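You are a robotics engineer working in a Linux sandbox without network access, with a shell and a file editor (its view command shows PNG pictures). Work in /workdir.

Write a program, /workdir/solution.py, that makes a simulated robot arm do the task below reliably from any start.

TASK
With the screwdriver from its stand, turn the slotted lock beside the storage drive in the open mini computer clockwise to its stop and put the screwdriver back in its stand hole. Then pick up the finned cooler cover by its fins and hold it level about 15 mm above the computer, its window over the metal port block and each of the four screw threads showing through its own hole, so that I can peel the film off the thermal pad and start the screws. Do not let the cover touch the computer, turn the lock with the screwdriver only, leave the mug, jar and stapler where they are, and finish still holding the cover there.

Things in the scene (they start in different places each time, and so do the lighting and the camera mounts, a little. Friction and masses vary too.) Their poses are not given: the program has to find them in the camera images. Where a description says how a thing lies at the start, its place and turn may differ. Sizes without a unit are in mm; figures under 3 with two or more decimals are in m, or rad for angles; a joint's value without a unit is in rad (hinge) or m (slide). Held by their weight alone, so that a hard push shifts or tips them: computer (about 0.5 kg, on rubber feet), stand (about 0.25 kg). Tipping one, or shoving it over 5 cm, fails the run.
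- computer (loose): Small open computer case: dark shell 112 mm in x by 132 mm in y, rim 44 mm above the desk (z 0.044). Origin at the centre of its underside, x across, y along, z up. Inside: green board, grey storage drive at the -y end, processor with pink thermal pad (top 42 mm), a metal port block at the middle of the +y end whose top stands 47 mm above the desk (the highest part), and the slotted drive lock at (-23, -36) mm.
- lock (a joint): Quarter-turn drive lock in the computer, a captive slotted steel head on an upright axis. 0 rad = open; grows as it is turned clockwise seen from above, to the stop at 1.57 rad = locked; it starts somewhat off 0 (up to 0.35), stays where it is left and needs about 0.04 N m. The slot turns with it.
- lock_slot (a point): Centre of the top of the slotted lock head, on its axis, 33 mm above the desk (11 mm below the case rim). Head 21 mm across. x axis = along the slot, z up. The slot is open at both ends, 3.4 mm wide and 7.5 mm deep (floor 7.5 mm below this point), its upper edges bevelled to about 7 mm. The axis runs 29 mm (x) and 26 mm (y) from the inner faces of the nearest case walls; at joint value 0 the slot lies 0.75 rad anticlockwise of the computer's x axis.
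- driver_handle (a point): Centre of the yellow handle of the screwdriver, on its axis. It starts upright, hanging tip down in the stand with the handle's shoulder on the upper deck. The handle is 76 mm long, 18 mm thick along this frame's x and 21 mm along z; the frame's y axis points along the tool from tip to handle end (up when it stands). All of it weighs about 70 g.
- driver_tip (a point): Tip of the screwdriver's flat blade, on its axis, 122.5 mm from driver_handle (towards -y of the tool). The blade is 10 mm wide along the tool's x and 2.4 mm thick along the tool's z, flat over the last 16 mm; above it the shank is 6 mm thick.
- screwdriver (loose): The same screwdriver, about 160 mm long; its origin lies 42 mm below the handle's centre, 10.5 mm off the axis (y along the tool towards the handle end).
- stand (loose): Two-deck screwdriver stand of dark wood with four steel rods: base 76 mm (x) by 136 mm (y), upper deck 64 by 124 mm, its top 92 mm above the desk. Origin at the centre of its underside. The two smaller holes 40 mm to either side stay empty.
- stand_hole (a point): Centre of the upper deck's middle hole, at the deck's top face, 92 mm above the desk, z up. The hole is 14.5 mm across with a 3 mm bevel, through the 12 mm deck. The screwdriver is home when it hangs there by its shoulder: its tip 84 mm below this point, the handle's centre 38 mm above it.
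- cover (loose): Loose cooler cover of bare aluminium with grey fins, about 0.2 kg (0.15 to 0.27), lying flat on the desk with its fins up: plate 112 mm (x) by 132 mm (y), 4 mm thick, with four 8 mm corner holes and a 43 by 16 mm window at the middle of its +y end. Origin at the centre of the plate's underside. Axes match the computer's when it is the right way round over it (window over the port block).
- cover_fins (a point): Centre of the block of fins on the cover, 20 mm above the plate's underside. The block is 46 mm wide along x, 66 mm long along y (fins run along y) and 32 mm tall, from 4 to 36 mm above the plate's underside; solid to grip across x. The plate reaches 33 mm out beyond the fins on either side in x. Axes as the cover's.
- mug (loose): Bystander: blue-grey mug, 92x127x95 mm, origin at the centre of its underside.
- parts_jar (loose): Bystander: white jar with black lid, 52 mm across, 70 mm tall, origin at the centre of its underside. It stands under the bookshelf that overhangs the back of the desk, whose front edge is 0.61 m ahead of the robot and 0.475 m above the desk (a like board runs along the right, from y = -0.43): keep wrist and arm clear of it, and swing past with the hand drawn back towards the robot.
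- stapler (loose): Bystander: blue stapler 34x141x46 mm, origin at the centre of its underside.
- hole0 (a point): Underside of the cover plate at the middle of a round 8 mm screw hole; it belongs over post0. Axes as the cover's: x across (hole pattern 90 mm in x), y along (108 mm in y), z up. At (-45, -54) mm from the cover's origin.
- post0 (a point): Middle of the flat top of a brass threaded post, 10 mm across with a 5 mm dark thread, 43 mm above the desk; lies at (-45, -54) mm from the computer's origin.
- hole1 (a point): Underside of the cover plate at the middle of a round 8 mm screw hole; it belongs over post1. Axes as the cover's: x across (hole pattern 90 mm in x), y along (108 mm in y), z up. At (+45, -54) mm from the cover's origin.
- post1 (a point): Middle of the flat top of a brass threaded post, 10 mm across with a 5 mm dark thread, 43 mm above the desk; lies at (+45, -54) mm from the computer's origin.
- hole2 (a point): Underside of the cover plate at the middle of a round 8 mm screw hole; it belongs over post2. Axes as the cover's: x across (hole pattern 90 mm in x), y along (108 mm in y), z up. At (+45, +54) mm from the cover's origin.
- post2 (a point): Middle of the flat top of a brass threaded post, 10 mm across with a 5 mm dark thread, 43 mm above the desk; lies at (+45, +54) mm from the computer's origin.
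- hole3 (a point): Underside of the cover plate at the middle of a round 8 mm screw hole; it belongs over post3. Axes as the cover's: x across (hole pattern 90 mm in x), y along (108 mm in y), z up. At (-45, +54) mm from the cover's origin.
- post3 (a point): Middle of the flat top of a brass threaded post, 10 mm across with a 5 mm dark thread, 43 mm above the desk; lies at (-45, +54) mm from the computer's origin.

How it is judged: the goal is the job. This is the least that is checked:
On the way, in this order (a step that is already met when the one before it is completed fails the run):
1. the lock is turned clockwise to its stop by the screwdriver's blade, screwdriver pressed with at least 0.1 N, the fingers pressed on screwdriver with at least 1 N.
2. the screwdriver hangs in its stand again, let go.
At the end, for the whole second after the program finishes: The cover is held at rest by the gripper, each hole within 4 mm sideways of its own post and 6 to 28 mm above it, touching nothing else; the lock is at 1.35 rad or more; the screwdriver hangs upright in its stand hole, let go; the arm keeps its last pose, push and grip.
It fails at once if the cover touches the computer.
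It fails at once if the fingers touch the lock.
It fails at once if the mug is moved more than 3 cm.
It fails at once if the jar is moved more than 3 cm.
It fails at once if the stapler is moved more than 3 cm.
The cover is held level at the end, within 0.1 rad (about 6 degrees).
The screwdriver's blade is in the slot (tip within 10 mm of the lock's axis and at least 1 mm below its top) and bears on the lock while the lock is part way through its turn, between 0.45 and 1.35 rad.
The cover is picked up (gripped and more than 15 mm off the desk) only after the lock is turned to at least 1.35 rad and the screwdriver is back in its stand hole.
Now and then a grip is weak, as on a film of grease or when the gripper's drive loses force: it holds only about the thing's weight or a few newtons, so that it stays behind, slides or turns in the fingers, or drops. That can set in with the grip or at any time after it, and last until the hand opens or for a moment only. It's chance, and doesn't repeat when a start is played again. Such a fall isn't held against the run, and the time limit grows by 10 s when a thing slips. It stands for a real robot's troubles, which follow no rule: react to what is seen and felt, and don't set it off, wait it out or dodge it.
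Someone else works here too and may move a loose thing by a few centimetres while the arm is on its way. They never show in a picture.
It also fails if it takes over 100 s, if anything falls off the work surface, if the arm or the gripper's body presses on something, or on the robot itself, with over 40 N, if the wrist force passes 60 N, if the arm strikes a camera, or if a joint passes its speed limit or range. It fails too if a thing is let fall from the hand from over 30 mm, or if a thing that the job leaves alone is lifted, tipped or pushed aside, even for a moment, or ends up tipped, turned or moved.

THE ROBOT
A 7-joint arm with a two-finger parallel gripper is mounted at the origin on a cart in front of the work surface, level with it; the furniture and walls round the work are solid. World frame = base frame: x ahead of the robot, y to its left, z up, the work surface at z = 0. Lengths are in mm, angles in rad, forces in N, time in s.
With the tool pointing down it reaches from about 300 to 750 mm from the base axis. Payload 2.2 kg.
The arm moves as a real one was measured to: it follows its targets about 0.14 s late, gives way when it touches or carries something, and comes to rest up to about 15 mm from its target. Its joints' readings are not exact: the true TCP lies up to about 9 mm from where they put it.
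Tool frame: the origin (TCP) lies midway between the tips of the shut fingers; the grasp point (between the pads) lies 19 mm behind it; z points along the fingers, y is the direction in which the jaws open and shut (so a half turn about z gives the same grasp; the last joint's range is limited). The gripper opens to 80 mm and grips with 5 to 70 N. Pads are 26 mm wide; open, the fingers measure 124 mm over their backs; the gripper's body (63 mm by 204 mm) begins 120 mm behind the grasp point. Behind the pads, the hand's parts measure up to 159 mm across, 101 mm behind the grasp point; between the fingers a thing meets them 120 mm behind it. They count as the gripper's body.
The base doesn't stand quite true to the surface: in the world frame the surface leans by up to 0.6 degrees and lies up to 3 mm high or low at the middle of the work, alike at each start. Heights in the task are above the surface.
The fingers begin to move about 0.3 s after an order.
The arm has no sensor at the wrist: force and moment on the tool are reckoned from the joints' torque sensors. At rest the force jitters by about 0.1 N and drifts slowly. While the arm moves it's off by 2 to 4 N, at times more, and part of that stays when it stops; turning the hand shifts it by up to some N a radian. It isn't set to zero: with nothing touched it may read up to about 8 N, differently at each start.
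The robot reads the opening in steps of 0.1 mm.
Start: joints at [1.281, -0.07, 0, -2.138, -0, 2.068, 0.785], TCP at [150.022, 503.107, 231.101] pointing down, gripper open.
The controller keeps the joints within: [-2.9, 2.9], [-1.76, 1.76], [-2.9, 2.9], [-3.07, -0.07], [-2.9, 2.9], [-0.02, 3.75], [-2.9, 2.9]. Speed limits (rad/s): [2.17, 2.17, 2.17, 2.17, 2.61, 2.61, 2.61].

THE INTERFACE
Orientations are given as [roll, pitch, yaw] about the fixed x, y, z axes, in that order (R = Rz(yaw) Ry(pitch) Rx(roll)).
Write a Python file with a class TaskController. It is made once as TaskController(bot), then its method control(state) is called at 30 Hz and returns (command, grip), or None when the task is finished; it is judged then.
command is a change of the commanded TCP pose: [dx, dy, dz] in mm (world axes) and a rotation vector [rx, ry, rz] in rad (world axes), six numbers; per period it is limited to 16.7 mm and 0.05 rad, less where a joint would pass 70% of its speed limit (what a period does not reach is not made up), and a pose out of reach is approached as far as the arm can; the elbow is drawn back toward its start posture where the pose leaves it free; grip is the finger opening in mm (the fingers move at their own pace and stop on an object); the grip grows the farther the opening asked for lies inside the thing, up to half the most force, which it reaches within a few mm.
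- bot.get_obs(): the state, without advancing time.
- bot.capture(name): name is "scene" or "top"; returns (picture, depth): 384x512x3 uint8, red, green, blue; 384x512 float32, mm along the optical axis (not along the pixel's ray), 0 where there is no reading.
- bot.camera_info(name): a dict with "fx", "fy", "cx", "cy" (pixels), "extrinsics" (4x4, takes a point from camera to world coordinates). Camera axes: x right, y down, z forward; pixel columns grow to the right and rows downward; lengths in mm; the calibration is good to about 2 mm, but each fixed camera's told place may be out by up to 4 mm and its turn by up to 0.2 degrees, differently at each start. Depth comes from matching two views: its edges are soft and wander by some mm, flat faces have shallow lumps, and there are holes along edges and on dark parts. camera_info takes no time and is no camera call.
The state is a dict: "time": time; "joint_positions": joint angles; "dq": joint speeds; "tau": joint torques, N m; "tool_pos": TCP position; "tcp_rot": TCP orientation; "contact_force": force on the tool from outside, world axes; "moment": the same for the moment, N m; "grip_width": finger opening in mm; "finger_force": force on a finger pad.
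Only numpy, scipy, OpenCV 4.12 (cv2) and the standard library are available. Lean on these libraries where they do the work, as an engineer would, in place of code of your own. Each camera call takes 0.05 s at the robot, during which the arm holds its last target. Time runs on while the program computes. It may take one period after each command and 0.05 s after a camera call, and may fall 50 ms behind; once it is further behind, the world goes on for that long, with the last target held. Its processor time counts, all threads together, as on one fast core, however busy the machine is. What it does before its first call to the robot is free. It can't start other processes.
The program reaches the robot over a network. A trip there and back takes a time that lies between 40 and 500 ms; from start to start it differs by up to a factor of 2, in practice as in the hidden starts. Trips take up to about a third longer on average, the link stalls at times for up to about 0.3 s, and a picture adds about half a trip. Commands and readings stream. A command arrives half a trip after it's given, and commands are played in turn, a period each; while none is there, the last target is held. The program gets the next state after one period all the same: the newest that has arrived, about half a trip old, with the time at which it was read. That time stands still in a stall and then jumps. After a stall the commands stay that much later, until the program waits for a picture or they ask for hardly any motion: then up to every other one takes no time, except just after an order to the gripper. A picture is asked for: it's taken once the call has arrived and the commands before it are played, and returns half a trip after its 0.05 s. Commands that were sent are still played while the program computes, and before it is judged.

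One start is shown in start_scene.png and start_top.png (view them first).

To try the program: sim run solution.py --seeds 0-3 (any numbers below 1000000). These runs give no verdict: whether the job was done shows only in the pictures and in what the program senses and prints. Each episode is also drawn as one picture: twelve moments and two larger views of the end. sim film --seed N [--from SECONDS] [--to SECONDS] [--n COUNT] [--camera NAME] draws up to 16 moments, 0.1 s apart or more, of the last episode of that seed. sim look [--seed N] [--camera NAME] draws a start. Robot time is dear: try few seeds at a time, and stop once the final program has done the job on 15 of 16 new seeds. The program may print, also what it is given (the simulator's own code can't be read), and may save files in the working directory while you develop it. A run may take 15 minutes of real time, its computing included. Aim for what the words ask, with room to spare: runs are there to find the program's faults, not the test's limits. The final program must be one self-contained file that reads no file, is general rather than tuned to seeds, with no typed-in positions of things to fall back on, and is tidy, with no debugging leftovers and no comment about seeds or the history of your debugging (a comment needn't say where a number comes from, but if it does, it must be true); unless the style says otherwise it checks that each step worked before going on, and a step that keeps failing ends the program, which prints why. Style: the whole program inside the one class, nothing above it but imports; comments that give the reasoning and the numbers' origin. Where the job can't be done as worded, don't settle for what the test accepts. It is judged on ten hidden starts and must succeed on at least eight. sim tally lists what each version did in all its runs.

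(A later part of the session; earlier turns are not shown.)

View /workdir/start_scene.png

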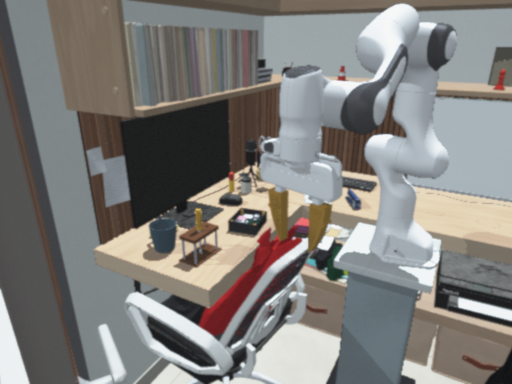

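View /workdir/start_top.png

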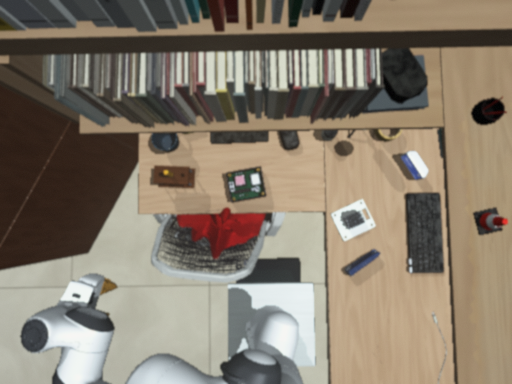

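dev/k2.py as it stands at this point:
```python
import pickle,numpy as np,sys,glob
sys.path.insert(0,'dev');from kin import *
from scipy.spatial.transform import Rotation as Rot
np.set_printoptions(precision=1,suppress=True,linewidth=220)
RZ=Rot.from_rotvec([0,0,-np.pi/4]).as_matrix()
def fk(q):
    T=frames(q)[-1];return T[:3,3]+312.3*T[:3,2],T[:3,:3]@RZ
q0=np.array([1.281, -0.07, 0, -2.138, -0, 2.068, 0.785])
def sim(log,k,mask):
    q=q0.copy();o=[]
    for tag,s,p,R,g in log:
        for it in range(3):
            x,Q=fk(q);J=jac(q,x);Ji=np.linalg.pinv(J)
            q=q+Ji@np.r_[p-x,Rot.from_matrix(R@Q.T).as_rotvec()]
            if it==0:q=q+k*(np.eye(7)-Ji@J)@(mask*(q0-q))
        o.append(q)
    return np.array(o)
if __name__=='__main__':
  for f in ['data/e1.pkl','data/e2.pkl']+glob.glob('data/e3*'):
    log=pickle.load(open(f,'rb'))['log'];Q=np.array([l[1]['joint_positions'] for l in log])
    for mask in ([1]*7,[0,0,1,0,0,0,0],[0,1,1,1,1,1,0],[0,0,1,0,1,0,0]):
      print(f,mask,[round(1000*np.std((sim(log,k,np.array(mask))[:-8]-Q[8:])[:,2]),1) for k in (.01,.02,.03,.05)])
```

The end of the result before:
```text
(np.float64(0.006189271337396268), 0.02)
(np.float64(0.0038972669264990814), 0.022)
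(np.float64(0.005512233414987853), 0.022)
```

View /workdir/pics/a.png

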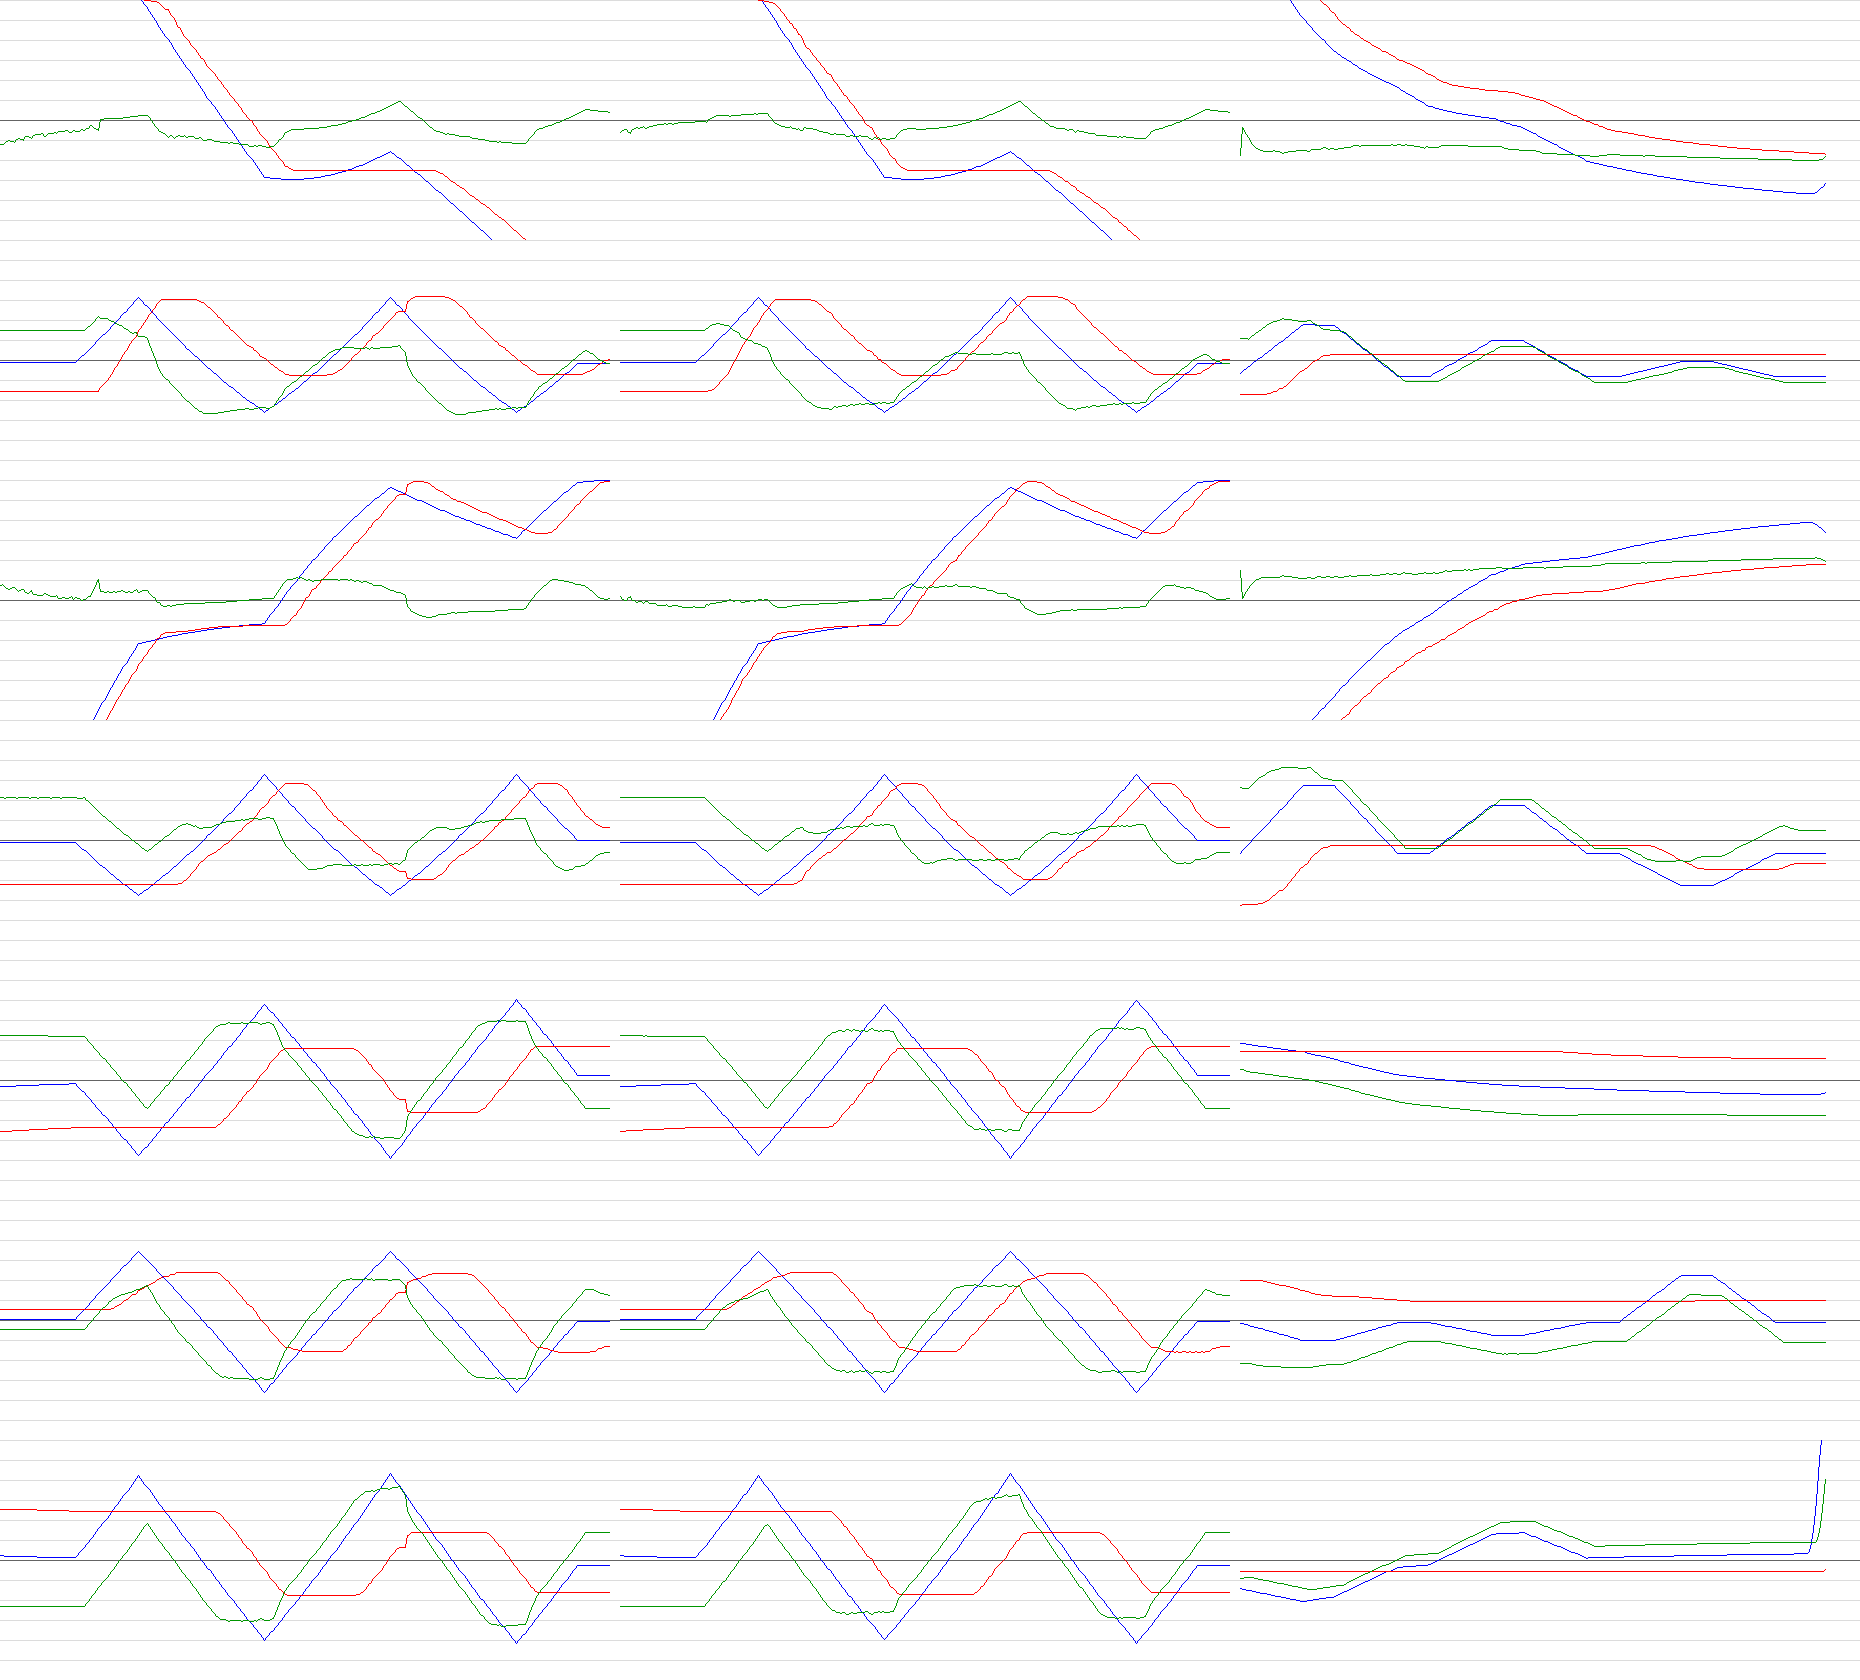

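```bash
cd /workdir; cat > dev/k4.py <<'E'
from k2 import *
np.set_printoptions(precision=2)
def build(lag,ref):
  A=[];B=[];meta=[]
  for f in sorted(glob.glob('data/e3*'))+['data/e1.pkl']:
    log=pickle.load(open(f,'rb'))['log']
    if 'e1' in f: log=log[:390]
    if f not in cache: cache[f]=sim(log,.021,np.array([0,1,1,1,1,1,0]))
    Qt=cache[f];t=np.array([l[1]['time'] for l in log])
    L=lag[f] if isinstance(lag,dict) else lag
    for i in range(110,len(log),1):
        s=log[i][1];q=s['joint_positions'];dq=s['dq']
        if abs(t[i]-t[i-8]-8/30)>.04: continue
        e=Qt[i-L]-q;F=frames(q);p=F[-1][:3,3]+ref*F[-1][:3,2];J=jac(q,p);J[:3]/=1000
        N=np.linalg.svd(J)[2][-1]
        G=[]
        for k in range(1,7):
            for c in range(4):
                Jk=np.zeros(7)
                for j in range(k+1):
                    r=(F[k][:3,3]-F[j][:3,3])/1000 if c==3 else F[k][:3,c]
                    Jk[j]=np.cross(F[j][:3,2],r)[2]*9.81
                G.append(Jk)
        A.append(np.c_[np.diag(e),J[:3].T@J[:3]@e,J[3:].T@J[3:]@e,-np.diag(dq),-J[:3].T@J[:3]@dq,-J[3:].T@J[3:]@dq,np.array(G).T,np.eye(7)]);B.append(s['tau']);meta.append((f,dq,e,J,q))
  return np.array(A),np.array(B),meta
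cache={}
for ref in (107,210,312):
  for lag in (3,4,5):
    A,B,meta=build(lag,ref);w=np.array([.3,.3,.3,.3,1,1,2])
    x=np.linalg.lstsq((A*w[:,None]).reshape(-1,A.shape[2]),(B*w).ravel(),rcond=1e-6)[0]
    print(ref,lag,x[:9],x[9:18],(A@x-B).std(0))
print('sliding condition')
Kq=np.array([40,30,50,25,35,25,10.])
for ref in (107,312):
 A,B,meta=build(4,ref)
 for kx in (400,750,1500):
  dq=np.array([m[1] for m in meta]);tq=A[:,:,:9]@np.r_[Kq,kx,15]
  o=[]
  for j in range(7):
    m=abs(dq[:,j])>.012
    X=np.c_[np.sign(dq[m,j]),np.ones(m.sum()),dq[m,j]];c=np.linalg.lstsq(X,tq[m,j],rcond=None)[0]
    o.append(np.r_[c,np.std(X@c-tq[m,j])])
  print(ref,kx);print(np.array(o).T)
E
python3 dev/k4.py
```

```text
107 3 [106.47  21.93 -18.81  22.81  38.37  25.01  16.94 284.12   5.02] [ 12.71 -10.29  -5.7   -7.7    7.1    6.72   4.37  40.3   -0.2 ] [0.71 0.68 0.58 0.65 0.15 0.25 0.09]
107 4 [107.03  18.96 -14.76  21.89  38.4   25.89  15.64 312.43   7.71] [  8.79 -10.1   -4.76  -6.8    6.22   6.14   3.15  38.31   0.2 ] [0.71 0.67 0.58 0.65 0.14 0.25 0.08]
107 5 [107.35  15.86 -10.03  20.95  38.49  26.76  14.49 331.64   9.59] [  4.9  -10.65  -4.    -6.46   5.04   5.63   2.02  32.85   0.36] [0.71 0.66 0.58 0.65 0.13 0.25 0.08]
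210 3 [ 98.77  33.78  -9.08  20.13  36.97  25.63  16.51 241.21   5.38] [ 7.88 -1.75 -2.09 -4.42  5.22  6.24  4.26 13.39 -0.11] [0.68 0.67 0.57 0.65 0.13 0.25 0.09]
210 4 [ 99.49  32.6   -4.84  19.33  36.74  26.33  15.39 256.34   7.82] [ 3.68 -2.52 -1.6  -4.65  4.36  5.86  3.12 11.31  0.21] [0.67 0.66 0.57 0.64 0.12 0.25 0.08]
210 5 [100.08  30.68  -0.2   18.25  36.67  27.08  14.43 268.38   9.38] [-0.52 -4.25 -1.46 -5.47  3.29  5.6   2.04  8.34  0.3 ] [0.66 0.65 0.57 0.64 0.12 0.25 0.08]
312 3 [ 99.47  42.15  -1.61  20.81  34.51  25.93  16.44 177.36   5.43] [ 4.22 -1.07 -2.16 -4.86  4.35  5.24  4.28 -2.5  -0.14] [0.65 0.67 0.59 0.65 0.12 0.25 0.09]
312 4 [100.43  41.67   1.91  20.29  34.04  26.33  15.45 183.11   7.68] [-0.   -2.81 -2.05 -6.03  3.53  4.94  3.18 -3.66  0.13] [0.64 0.66 0.59 0.64 0.12 0.25 0.08]
312 5 [101.17  40.37   5.72  19.36  33.74  26.74  14.61 187.97   9.03] [-4.25 -5.43 -2.25 -7.79  2.52  4.76  2.12 -4.76  0.2 ] [0.64 0.66 0.59 0.64 0.12 0.25 0.08]
sliding condition
107 400
[[ 0.55  1.51  1.37  1.23  0.88  0.37  0.25]
 [-0.55 -1.45 -0.25  0.58  0.02  0.02  0.08]
 [ 2.45 29.01 -8.01 19.83  5.71 -2.92  3.99]
 [ 0.67  0.52  0.49  0.39  0.1   0.04  0.07]]
107 750
[[  0.79   2.48   2.1    2.14   0.85   0.46   0.25]
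 [ -0.79  -2.47  -0.71   1.06   0.01   0.08   0.08]
 [  4.87  50.94 -10.56  33.59   4.78 -12.8    3.99]
 [  1.15   0.94   0.88   0.74   0.08   0.12   0.07]]
107 1500
[[  1.3    4.57   3.65   4.09   0.78   0.65   0.25]
 [ -1.3   -4.64  -1.7    2.1   -0.01   0.21   0.08]
 [ 10.03  97.94 -16.03  63.09   2.78 -33.98   3.99]
 [  2.2    1.87   1.76   1.52   0.06   0.28   0.07]]
312 400
[[  0.64   1.44   0.3    1.16   1.02   0.77   0.25]
 [ -0.64  -1.43  -0.27   0.57  -0.02  -0.01   0.08]
 [-15.56  25.99  17.34  25.69   4.24 -12.     3.99]
 [  0.65   0.58   0.53   0.49   0.08   0.11   0.07]]
312 750
[[  0.97   2.36   0.08   2.01   1.11   1.21   0.25]
 [ -0.97  -2.43  -0.75   1.04  -0.07   0.03   0.08]
 [-28.91  45.28  36.97  44.59   2.01 -29.83   3.99]
 [  1.09   1.09   0.9    0.88   0.13   0.25   0.07]]
312 1500
[[  1.66   4.32  -0.38   3.82   1.3    2.16   0.25]
 [ -1.66  -4.58  -1.78   2.05  -0.18   0.12   0.08]
 [-57.51  86.61  79.04  85.1   -2.75 -68.04   3.99]
 [  2.02   2.21   1.73   1.74   0.3    0.54   0.07]]
```

```bash
cd /workdir; cat dev/base.py dev/kin.py - > dev/e4.py <<'E'
class TaskController(Base):
    name='e4'
    def run(self):
        R=down(np.pi/2);p=np.array([470,100,150.])
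        yield from self.move(p,R,v=400); yield from self.wait(4)
        self.tag='tri'
        J=jac(self.s['joint_positions'],self.s['tool_pos'])
        A=np.array([.04,.04,.04,.05,.055,.05,.055])
        for i in range(30*28):
            t=i/30
            x=np.arcsin(np.sin(2*np.pi*t/np.array([5.3,4.6,5.3,6.7,7.3,5.6,8.1])))*2/np.pi
            d=J@(A*x)
            yield p+d[:3],Rot.from_rotvec(d[3:]).as_matrix()@R
        yield from self.wait(.5)
E
sim run dev/e4.py --seeds 2
cat > dev/k5.py <<'E'
from k2 import *
np.set_printoptions(precision=2)
D=[]
for f,lag in (('data/e4.pkl',7),):
    log=pickle.load(open(f,'rb'))['log'];Qt=sim(log,.021,np.array([0,1,1,1,1,1,0]))
    Q=np.array([l[1]['joint_positions'] for l in log]);V=np.array([l[1]['dq'] for l in log]);t=np.array([l[1]['time'] for l in log])
    V=(np.roll(Q,-2,0)-np.roll(Q,2,0))/(np.roll(t,-2)-np.roll(t,2)+1e-9)[:,None]
    Vt=np.gradient(Qt,axis=0)*30
    for i in range(200,len(log)-10):
        if abs(t[i+2]-t[i-10]-12/30)<.04: D.append((Qt[i-lag]-Q[i],V[i],Q[i],Vt[i-lag],np.abs(V[i+2]-V[i-2])))
S,V,Q,Vt,Ac=[np.array(x) for x in zip(*D)]
print(len(S),Q.mean(0))
for j in range(7):
    m=(abs(V[:,j])>.012)&(Ac[:,j]<.01)
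    o=[k for k in range(7) if k!=j and k!=(2 if j!=2 else -1)]
    S2=S.copy()
    if j in(0,2): o=[k for k in range(7) if k!=j]
    else: S2[:,0]+=S2[:,2]
    X=np.c_[np.sign(V[m,j]),np.ones(m.sum()),V[m,j]*1000,S2[m][:,o]*1000]
    c=np.linalg.lstsq(X,S[m,j]*1000,rcond=None)[0];r=np.zeros(7);r[o]=-c[3:];r[j]=1
    print(j,m.sum(),c[:3],r,np.std(X@c-S[m,j]*1000).round(2))
for ref in (107,312):
    F=frames(Q.mean(0));J=jac(Q.mean(0),F[-1][:3,3]+ref*F[-1][:3,2]);J[:3]/=1000
    K=np.diag([40,30,50,25,35,25,10.])+400*J[:3].T@J[:3]+15*J[3:].T@J[3:];print(K/np.diag(K)[:,None])
E
python3 dev/k5.py
```

```text
seed 2: ran (36.0 s)
  peaks (forces smoothed over 0.04 s; joint_speed as a share of its limit): {'wrist_N': 1.33, 'joint_speed': 0.39}
seed 2 drawn, picture: /workdir/pics/film_17_2.png
1 run
776 [ 0.23 -0.09 -0.02 -2.39 -0.    2.3  -0.57]
0 427 [14.96  0.08 -0.01] [ 1.   -0.    1.02 -0.02 -0.    0.04 -0.14] 1.83
1 308 [12.27 -8.94  0.14] [ 0.05  1.    0.   -0.53 -0.01 -0.15  0.01] 0.9
2 558 [15.06  0.48 -0.14] [ 0.72 -0.1   1.    0.12  0.03  0.19 -0.12] 1.78
3 413 [8.66 2.85 0.09] [-0.05 -0.56  0.    1.    0.01  0.23 -0.01] 1.08
4 466 [16.99  0.02  0.14] [ 0.01 -0.03  0.    0.05  1.    0.02  0.17] 0.91
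5 472 [10.61 -1.27  0.06] [-0.02 -0.39  0.    0.59  0.02  1.    0.02] 1.12
6 355 [17.6   2.4   0.08] [-0.2   0.03  0.   -0.04  0.33 -0.02  1.  ] 0.84
[[ 1.    0.    0.73 -0.   -0.04 -0.   -0.1 ]
 [ 0.    1.   -0.   -0.69 -0.   -0.23  0.  ]
 [ 0.68 -0.    1.    0.   -0.04  0.   -0.09]
 [-0.   -0.64  0.    1.   -0.    0.29  0.  ]
 [-0.12 -0.   -0.14 -0.    1.   -0.    0.2 ]
 [-0.   -0.65  0.    0.9  -0.    1.    0.  ]
 [-0.6   0.   -0.6   0.    0.4   0.    1.  ]]
[[ 1.   -0.    0.71 -0.    0.16 -0.   -0.1 ]
 [-0.    1.   -0.   -0.89 -0.   -0.36  0.  ]
 [ 0.69 -0.    1.    0.    0.14  0.   -0.1 ]
 [-0.   -0.63  0.    1.   -0.    0.43  0.  ]
 [ 0.38 -0.01  0.34 -0.    1.   -0.    0.16]
 [-0.   -0.67  0.    1.14 -0.    1.   -0.  ]
 [-0.6   0.   -0.6   0.    0.4  -0.    1.  ]]
```

```bash
cd /workdir; cat >> dev/k5.py <<'E'
from scipy.optimize import least_squares
Fs=[frames(q) for q in Q]
J0=np.array([jac(q,F[-1][:3,3]) for q,F in zip(Q,Fs)]);J1=np.array([jac(q,F[-1][:3,3]+F[-1][:3,2]) for q,F in zip(Q,Fs)])-J0
M=(abs(V)>.012)&(Ac<.01)
def res(x,Kq,show=False):
    J=J0+x[2]*J1;J[:,:3]/=1000
    K=np.diag(Kq)+x[0]*J[:,:3].transpose(0,2,1)@J[:,:3]+x[1]*J[:,3:].transpose(0,2,1)@J[:,3:]
    T=(K@S[...,None])[...,0];o=[];cs=[]
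    for j in range(7):
        m=M[:,j];X=np.c_[np.sign(V[m,j]),np.ones(m.sum()),V[m,j]];c=np.linalg.lstsq(X,T[m,j],rcond=None)[0]
        o.append((X@c-T[m,j])/K[m,j,j]*1000);cs.append(np.r_[c,o[-1].std(),K[:,j,j].mean()])
    if show: print(np.array(cs).T)
    return np.concatenate(o)
Kq=np.array([40,30,50,25,35,25,10.])
r=least_squares(lambda x:res(x,Kq),[300,10,107]);print(r.x);res(r.x,Kq,1)
r=least_squares(lambda x:res(x,np.r_[x[3:7],35,x[7:]]),[300,10,107,40,30,50,25,25,10]);x=r.x;print(x);res(x,np.r_[x[3:7],35,x[7:]],1)
E
python3 dev/k5.py | tail -12
```

```text
[203.09   6.09 129.27]
[[  2.09   1.03   0.67   0.76   0.77   0.35   0.26]
 [ -0.04  -0.74   0.09   0.25  -0.02  -0.04   0.04]
 [-20.86  10.99   1.37   8.35   3.31   2.86   2.08]
 [  2.15   1.08   2.68   1.32   1.61   1.28   2.53]
 [ 93.36  83.34 102.97  89.81  41.38  36.06  16.09]]
[383.64  12.57 144.78   7.69  69.7   16.16  44.5   56.13  24.  ]
[[  1.73   2.18   1.69   1.41   0.85   0.8    0.6 ]
 [  0.01  -1.53  -0.01   0.47  -0.01  -0.11   0.09]
 [ -4.83  22.1  -11.15  16.16   5.44   5.75   4.06]
 [  1.72   1.01   2.28   1.37   1.07   1.22   2.46]
 [109.54 171.66 116.76 171.94  48.5   79.71  36.57]]
```

```bash
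cd /workdir; sim look --seed 3 --camera scene; sim look --seed 3 --camera top; sim look --seed 3 --camera nope; ls pics; python3 -c "
import cv2,glob
for f in glob.glob('pics/look*'): print(f,cv2.imread(f).shape)"
cat > dev/v5.py <<'E'
import pickle,glob,numpy as np,cv2
ims=[];ims2=[]
for f in sorted(glob.glob('data/g*'),key=lambda f:int(f[6:].split('_')[0])):
    d=pickle.load(open(f,'rb'))
    a=np.mean([x[0] for x in d['top']],0).astype('f4');dep=d['top'][0][1]
    y=np.minimum(a[...,0],a[...,1]*1.25)-a[...,2];y[:150]=0;y[215:]=0
    y=cv2.GaussianBlur(y,(0,0),1.5);v,u=np.unravel_index(y.argmax(),y.shape)
    I=d['top_info'];T=I['extrinsics'];r=T[:3,:3]@[(u-I['cx'])/I['fx'],(v-I['cy'])/I['fy'],1];P=T[:3,3]+r*(168-T[2,3])/r[2]
    print(P.round())
    c=lambda a,u,v,w,h,k:cv2.resize(cv2.getRectSubPix(a[...,::-1].copy(),(w,h),(round(u),round(v))),None,fx=k,fy=k,interpolation=cv2.INTER_LANCZOS4)
    t=c(a,u,v,21,21,15)
    I=d['scene_info'];T=np.linalg.inv(I['extrinsics']);Q=T[:3,:3]@[P[0],P[1],85]+T[:3,3]
    a=np.mean([x[0] for x in d['scene']],0).astype('f4')
    s=c(a,I['fx']*Q[0]/Q[2]+I['cx'],I['fy']*Q[1]/Q[2]+I['cy'],35,61,9)
    ims.append(np.vstack([t,s]))
cv2.imwrite('pics/a.png',np.vstack([np.hstack(ims[i:i+6]) for i in range(0,12,6)]))
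E
python3 dev/v5.py
```

View /workdir/pics/a.png

```text
picture: /workdir/pics/look_1.png
picture: /workdir/pics/look_2.png
a.png
a_scene.png
a_top.png
film_13_0.png
film_14_0.png
film_16_1.png
film_16_2.png
film_17_2.png
film_1_0.png
look_1.png
look_2.png
pics/look_1.png (384, 512, 3)
pics/look_2.png (384, 512, 3)
[515. 351. 168.]
[502. 333. 168.]
[503. -29. 168.]
[521. -33. 168.]
[547. 280. 168.]
[552. 338. 168.]
[511. 278. 168.]
[490. 118. 168.]
[478.  -0. 168.]
[553.  93. 168.]
[ 493. -254.  168.]
[509. 297. 168.]
refused: cameras: scene, top
[ WARN:0@0.635] global loadsave.cpp:1063 imwrite_ Unsupported depth image for selected encoder is fallbacked to CV_8U.
```

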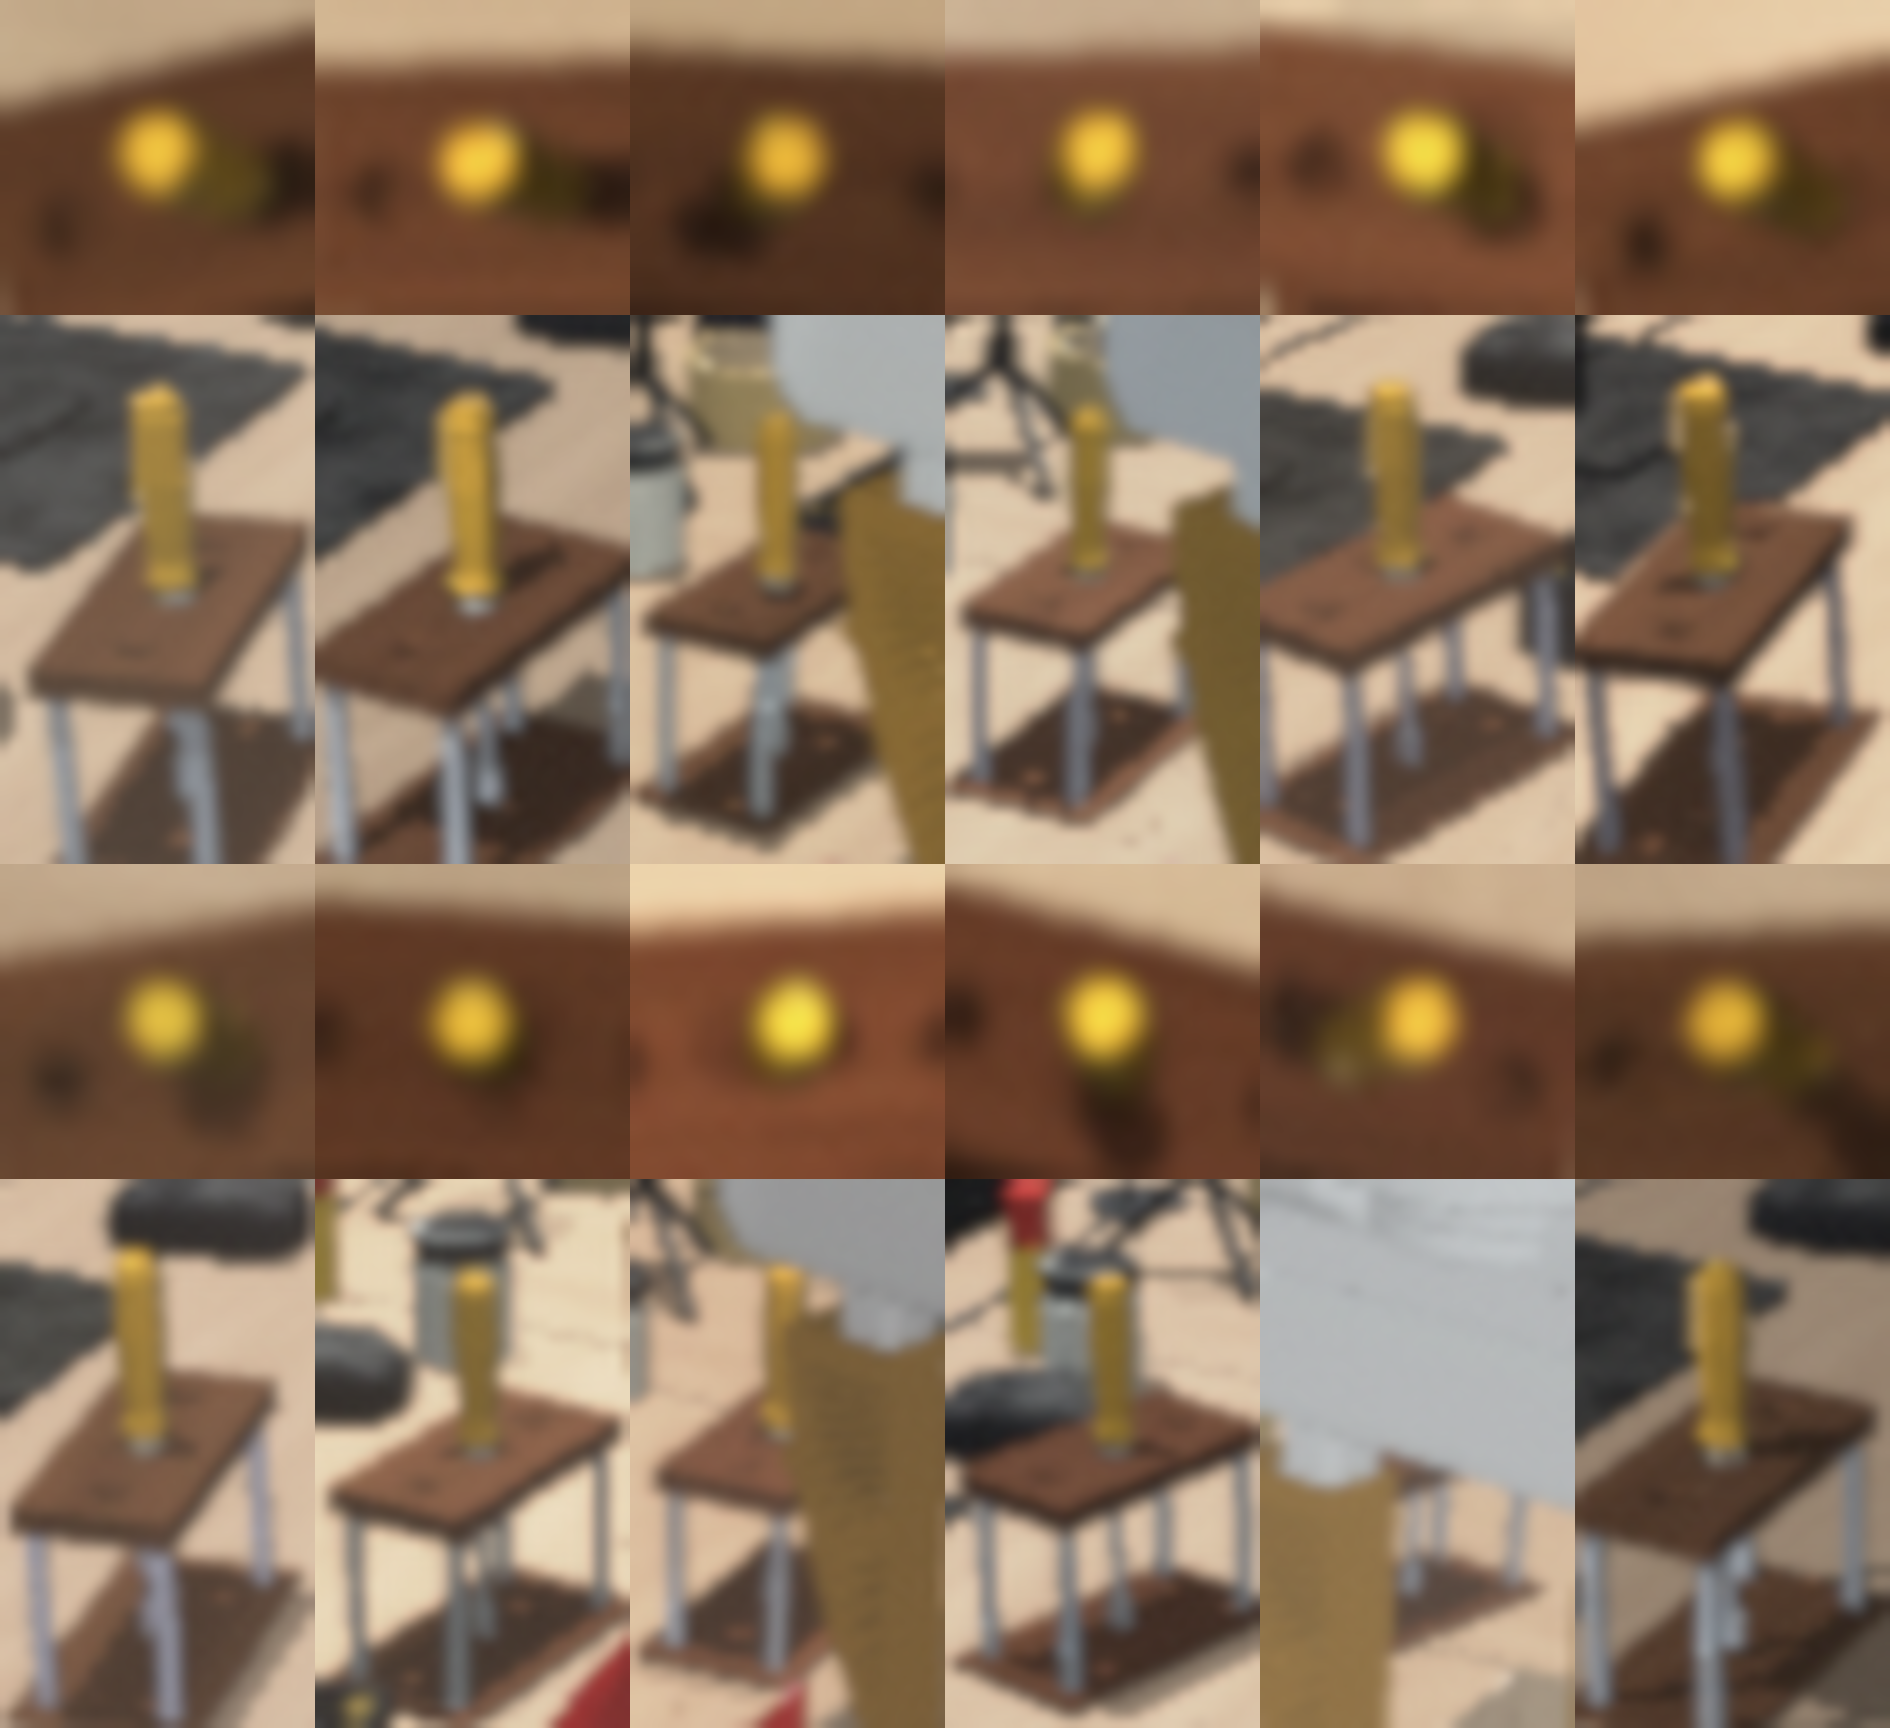

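```bash
cd /workdir; cat > dev/v6.py <<'E'
import pickle,glob,numpy as np,cv2
np.set_printoptions(precision=2,suppress=True,linewidth=200)
acc=[];
for f in sorted(glob.glob('data/g*'),key=lambda f:int(f[6:].split('_')[0])):
    d=pickle.load(open(f,'rb'));o=[]
    for c in('top','scene'):
      for k in (0,1):
        rgb,dep=d[c][k];I=d[c+'_info'];T=I['extrinsics'];v,u=np.mgrid[:384,:512]
        P=np.stack([(u-I['cx'])/I['fx']*dep,(v-I['cy'])/I['fy']*dep,dep],-1)@T[:3,:3].T+T[:3,3]
        m=(dep>0)&(abs(P[...,2])<14)&(P[...,0]>250)&(P[...,0]<700)&(abs(P[...,1])<480)
        m=cv2.erode(m.astype('u1'),np.ones((3,3)))>0
        Q=P[m];X=np.c_[np.ones(len(Q)),(Q[:,0]-500)/1000,Q[:,1]/1000];w=np.ones(len(Q),bool)
        for i in range(3):
            co=np.linalg.lstsq(X[w],Q[w,2],rcond=None)[0];r=Q[:,2]-X@co;w=abs(r)<2.5*r[w].std()
        o.append(co)
        if k==0: col=np.median(rgb[m],0);o.append([col[2]/col[0]])
    print(np.concatenate(o));acc.append(np.concatenate(o))
print(np.mean(acc,0));print(np.std(acc,0))
d=pickle.load(open('data/e1.pkl','rb'))
a=d['pics'][4][1]['top'][0];print(d['pics'][4][0])
for c in range(3):print(a[140:150,150:170,c])
E
python3 dev/v6.py | head -14
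cat > dev/v7.py <<'E'
import pickle,glob,numpy as np,cv2
d=pickle.load(open('data/e1.pkl','rb'));rows=[]
for i in (1,4,6):
  r=[]
  for c,(u,v) in (('top',(130,140)),('scene',(150,160))):
    a=d['pics'][i][1][c][0][v:v+90,u:u+140].astype('f4')
    Y=a[...,2]-(.68 if c=='top' else .76)*a[...,0]
    r.append(cv2.resize(np.clip(128+2*Y,0,255).astype('u1'),None,fx=6,fy=6,interpolation=cv2.INTER_NEAREST))
  rows.append(np.hstack(r))
cv2.imwrite('pics/a.png',np.vstack(rows))
E
python3 dev/v7.py
```

View /workdir/pics/a.png

```text
[ 4.97  6.41 -3.29  0.71  5.03  6.38 -3.16 -4.66 -1.71 -2.69  0.77 -5.39 -4.03 -1.17]
[ 3.97  8.14 -1.79  0.71  3.85 10.61 -1.   -6.94  6.07 -0.53  0.75 -6.75  6.45 -0.31]
[ 3.77  3.22 -1.33  0.67  3.73  6.59 -1.41 -3.2   5.39 -2.36  0.72 -3.66  4.11 -2.28]
[ 4.15  4.4  -5.92  0.73  3.95  2.97 -5.93 -2.81 11.71 -5.65  0.78 -2.36  8.39 -6.22]
[  3.71   7.56  -3.12   0.73   3.74   6.37  -3.45  -0.04   9.81  -6.9    0.75   0.62   5.34 -10.  ]
[-1.79  6.17 -4.05  0.7  -2.2   5.92 -2.97  2.49 14.37 -4.57  0.75  2.71 22.92 -5.47]
[ 3.97  7.   -5.39  0.73  3.83  9.65 -4.97 -1.07 11.65 -4.43  0.76 -1.17 10.86 -3.02]
[ 0.33 10.37 -3.07  0.71  0.36 11.12 -3.54 -0.81 11.7  -8.55  0.78 -1.92  7.62 -2.78]
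[ 1.07  8.55 -4.77  0.7   0.79  7.73 -3.23  4.9  11.49 -6.98  0.73  5.04  5.46 -7.75]
[-1.02  6.44 -2.65  0.72 -0.96  9.56 -4.31 -3.7   3.56 -2.84  0.77 -2.52  1.85 -5.  ]
[-3.72  4.89  2.13  0.71 -3.58  3.92  1.7  -3.45 15.1   0.82  0.73 -3.52  7.28  2.21]
[-3.05  6.97 -4.12  0.71 -2.83  6.63 -5.67 -0.62 13.65 -7.76  0.74 -0.38  9.27 -9.22]
[ 1.36  6.68 -3.11  0.71  1.31  7.29 -3.16 -1.66  9.4  -4.37  0.75 -1.61  7.13 -4.25]
[3.   1.85 2.05 0.01 2.96 2.44 2.05 3.07 4.83 2.81 0.02 3.16 6.04 3.54]
```

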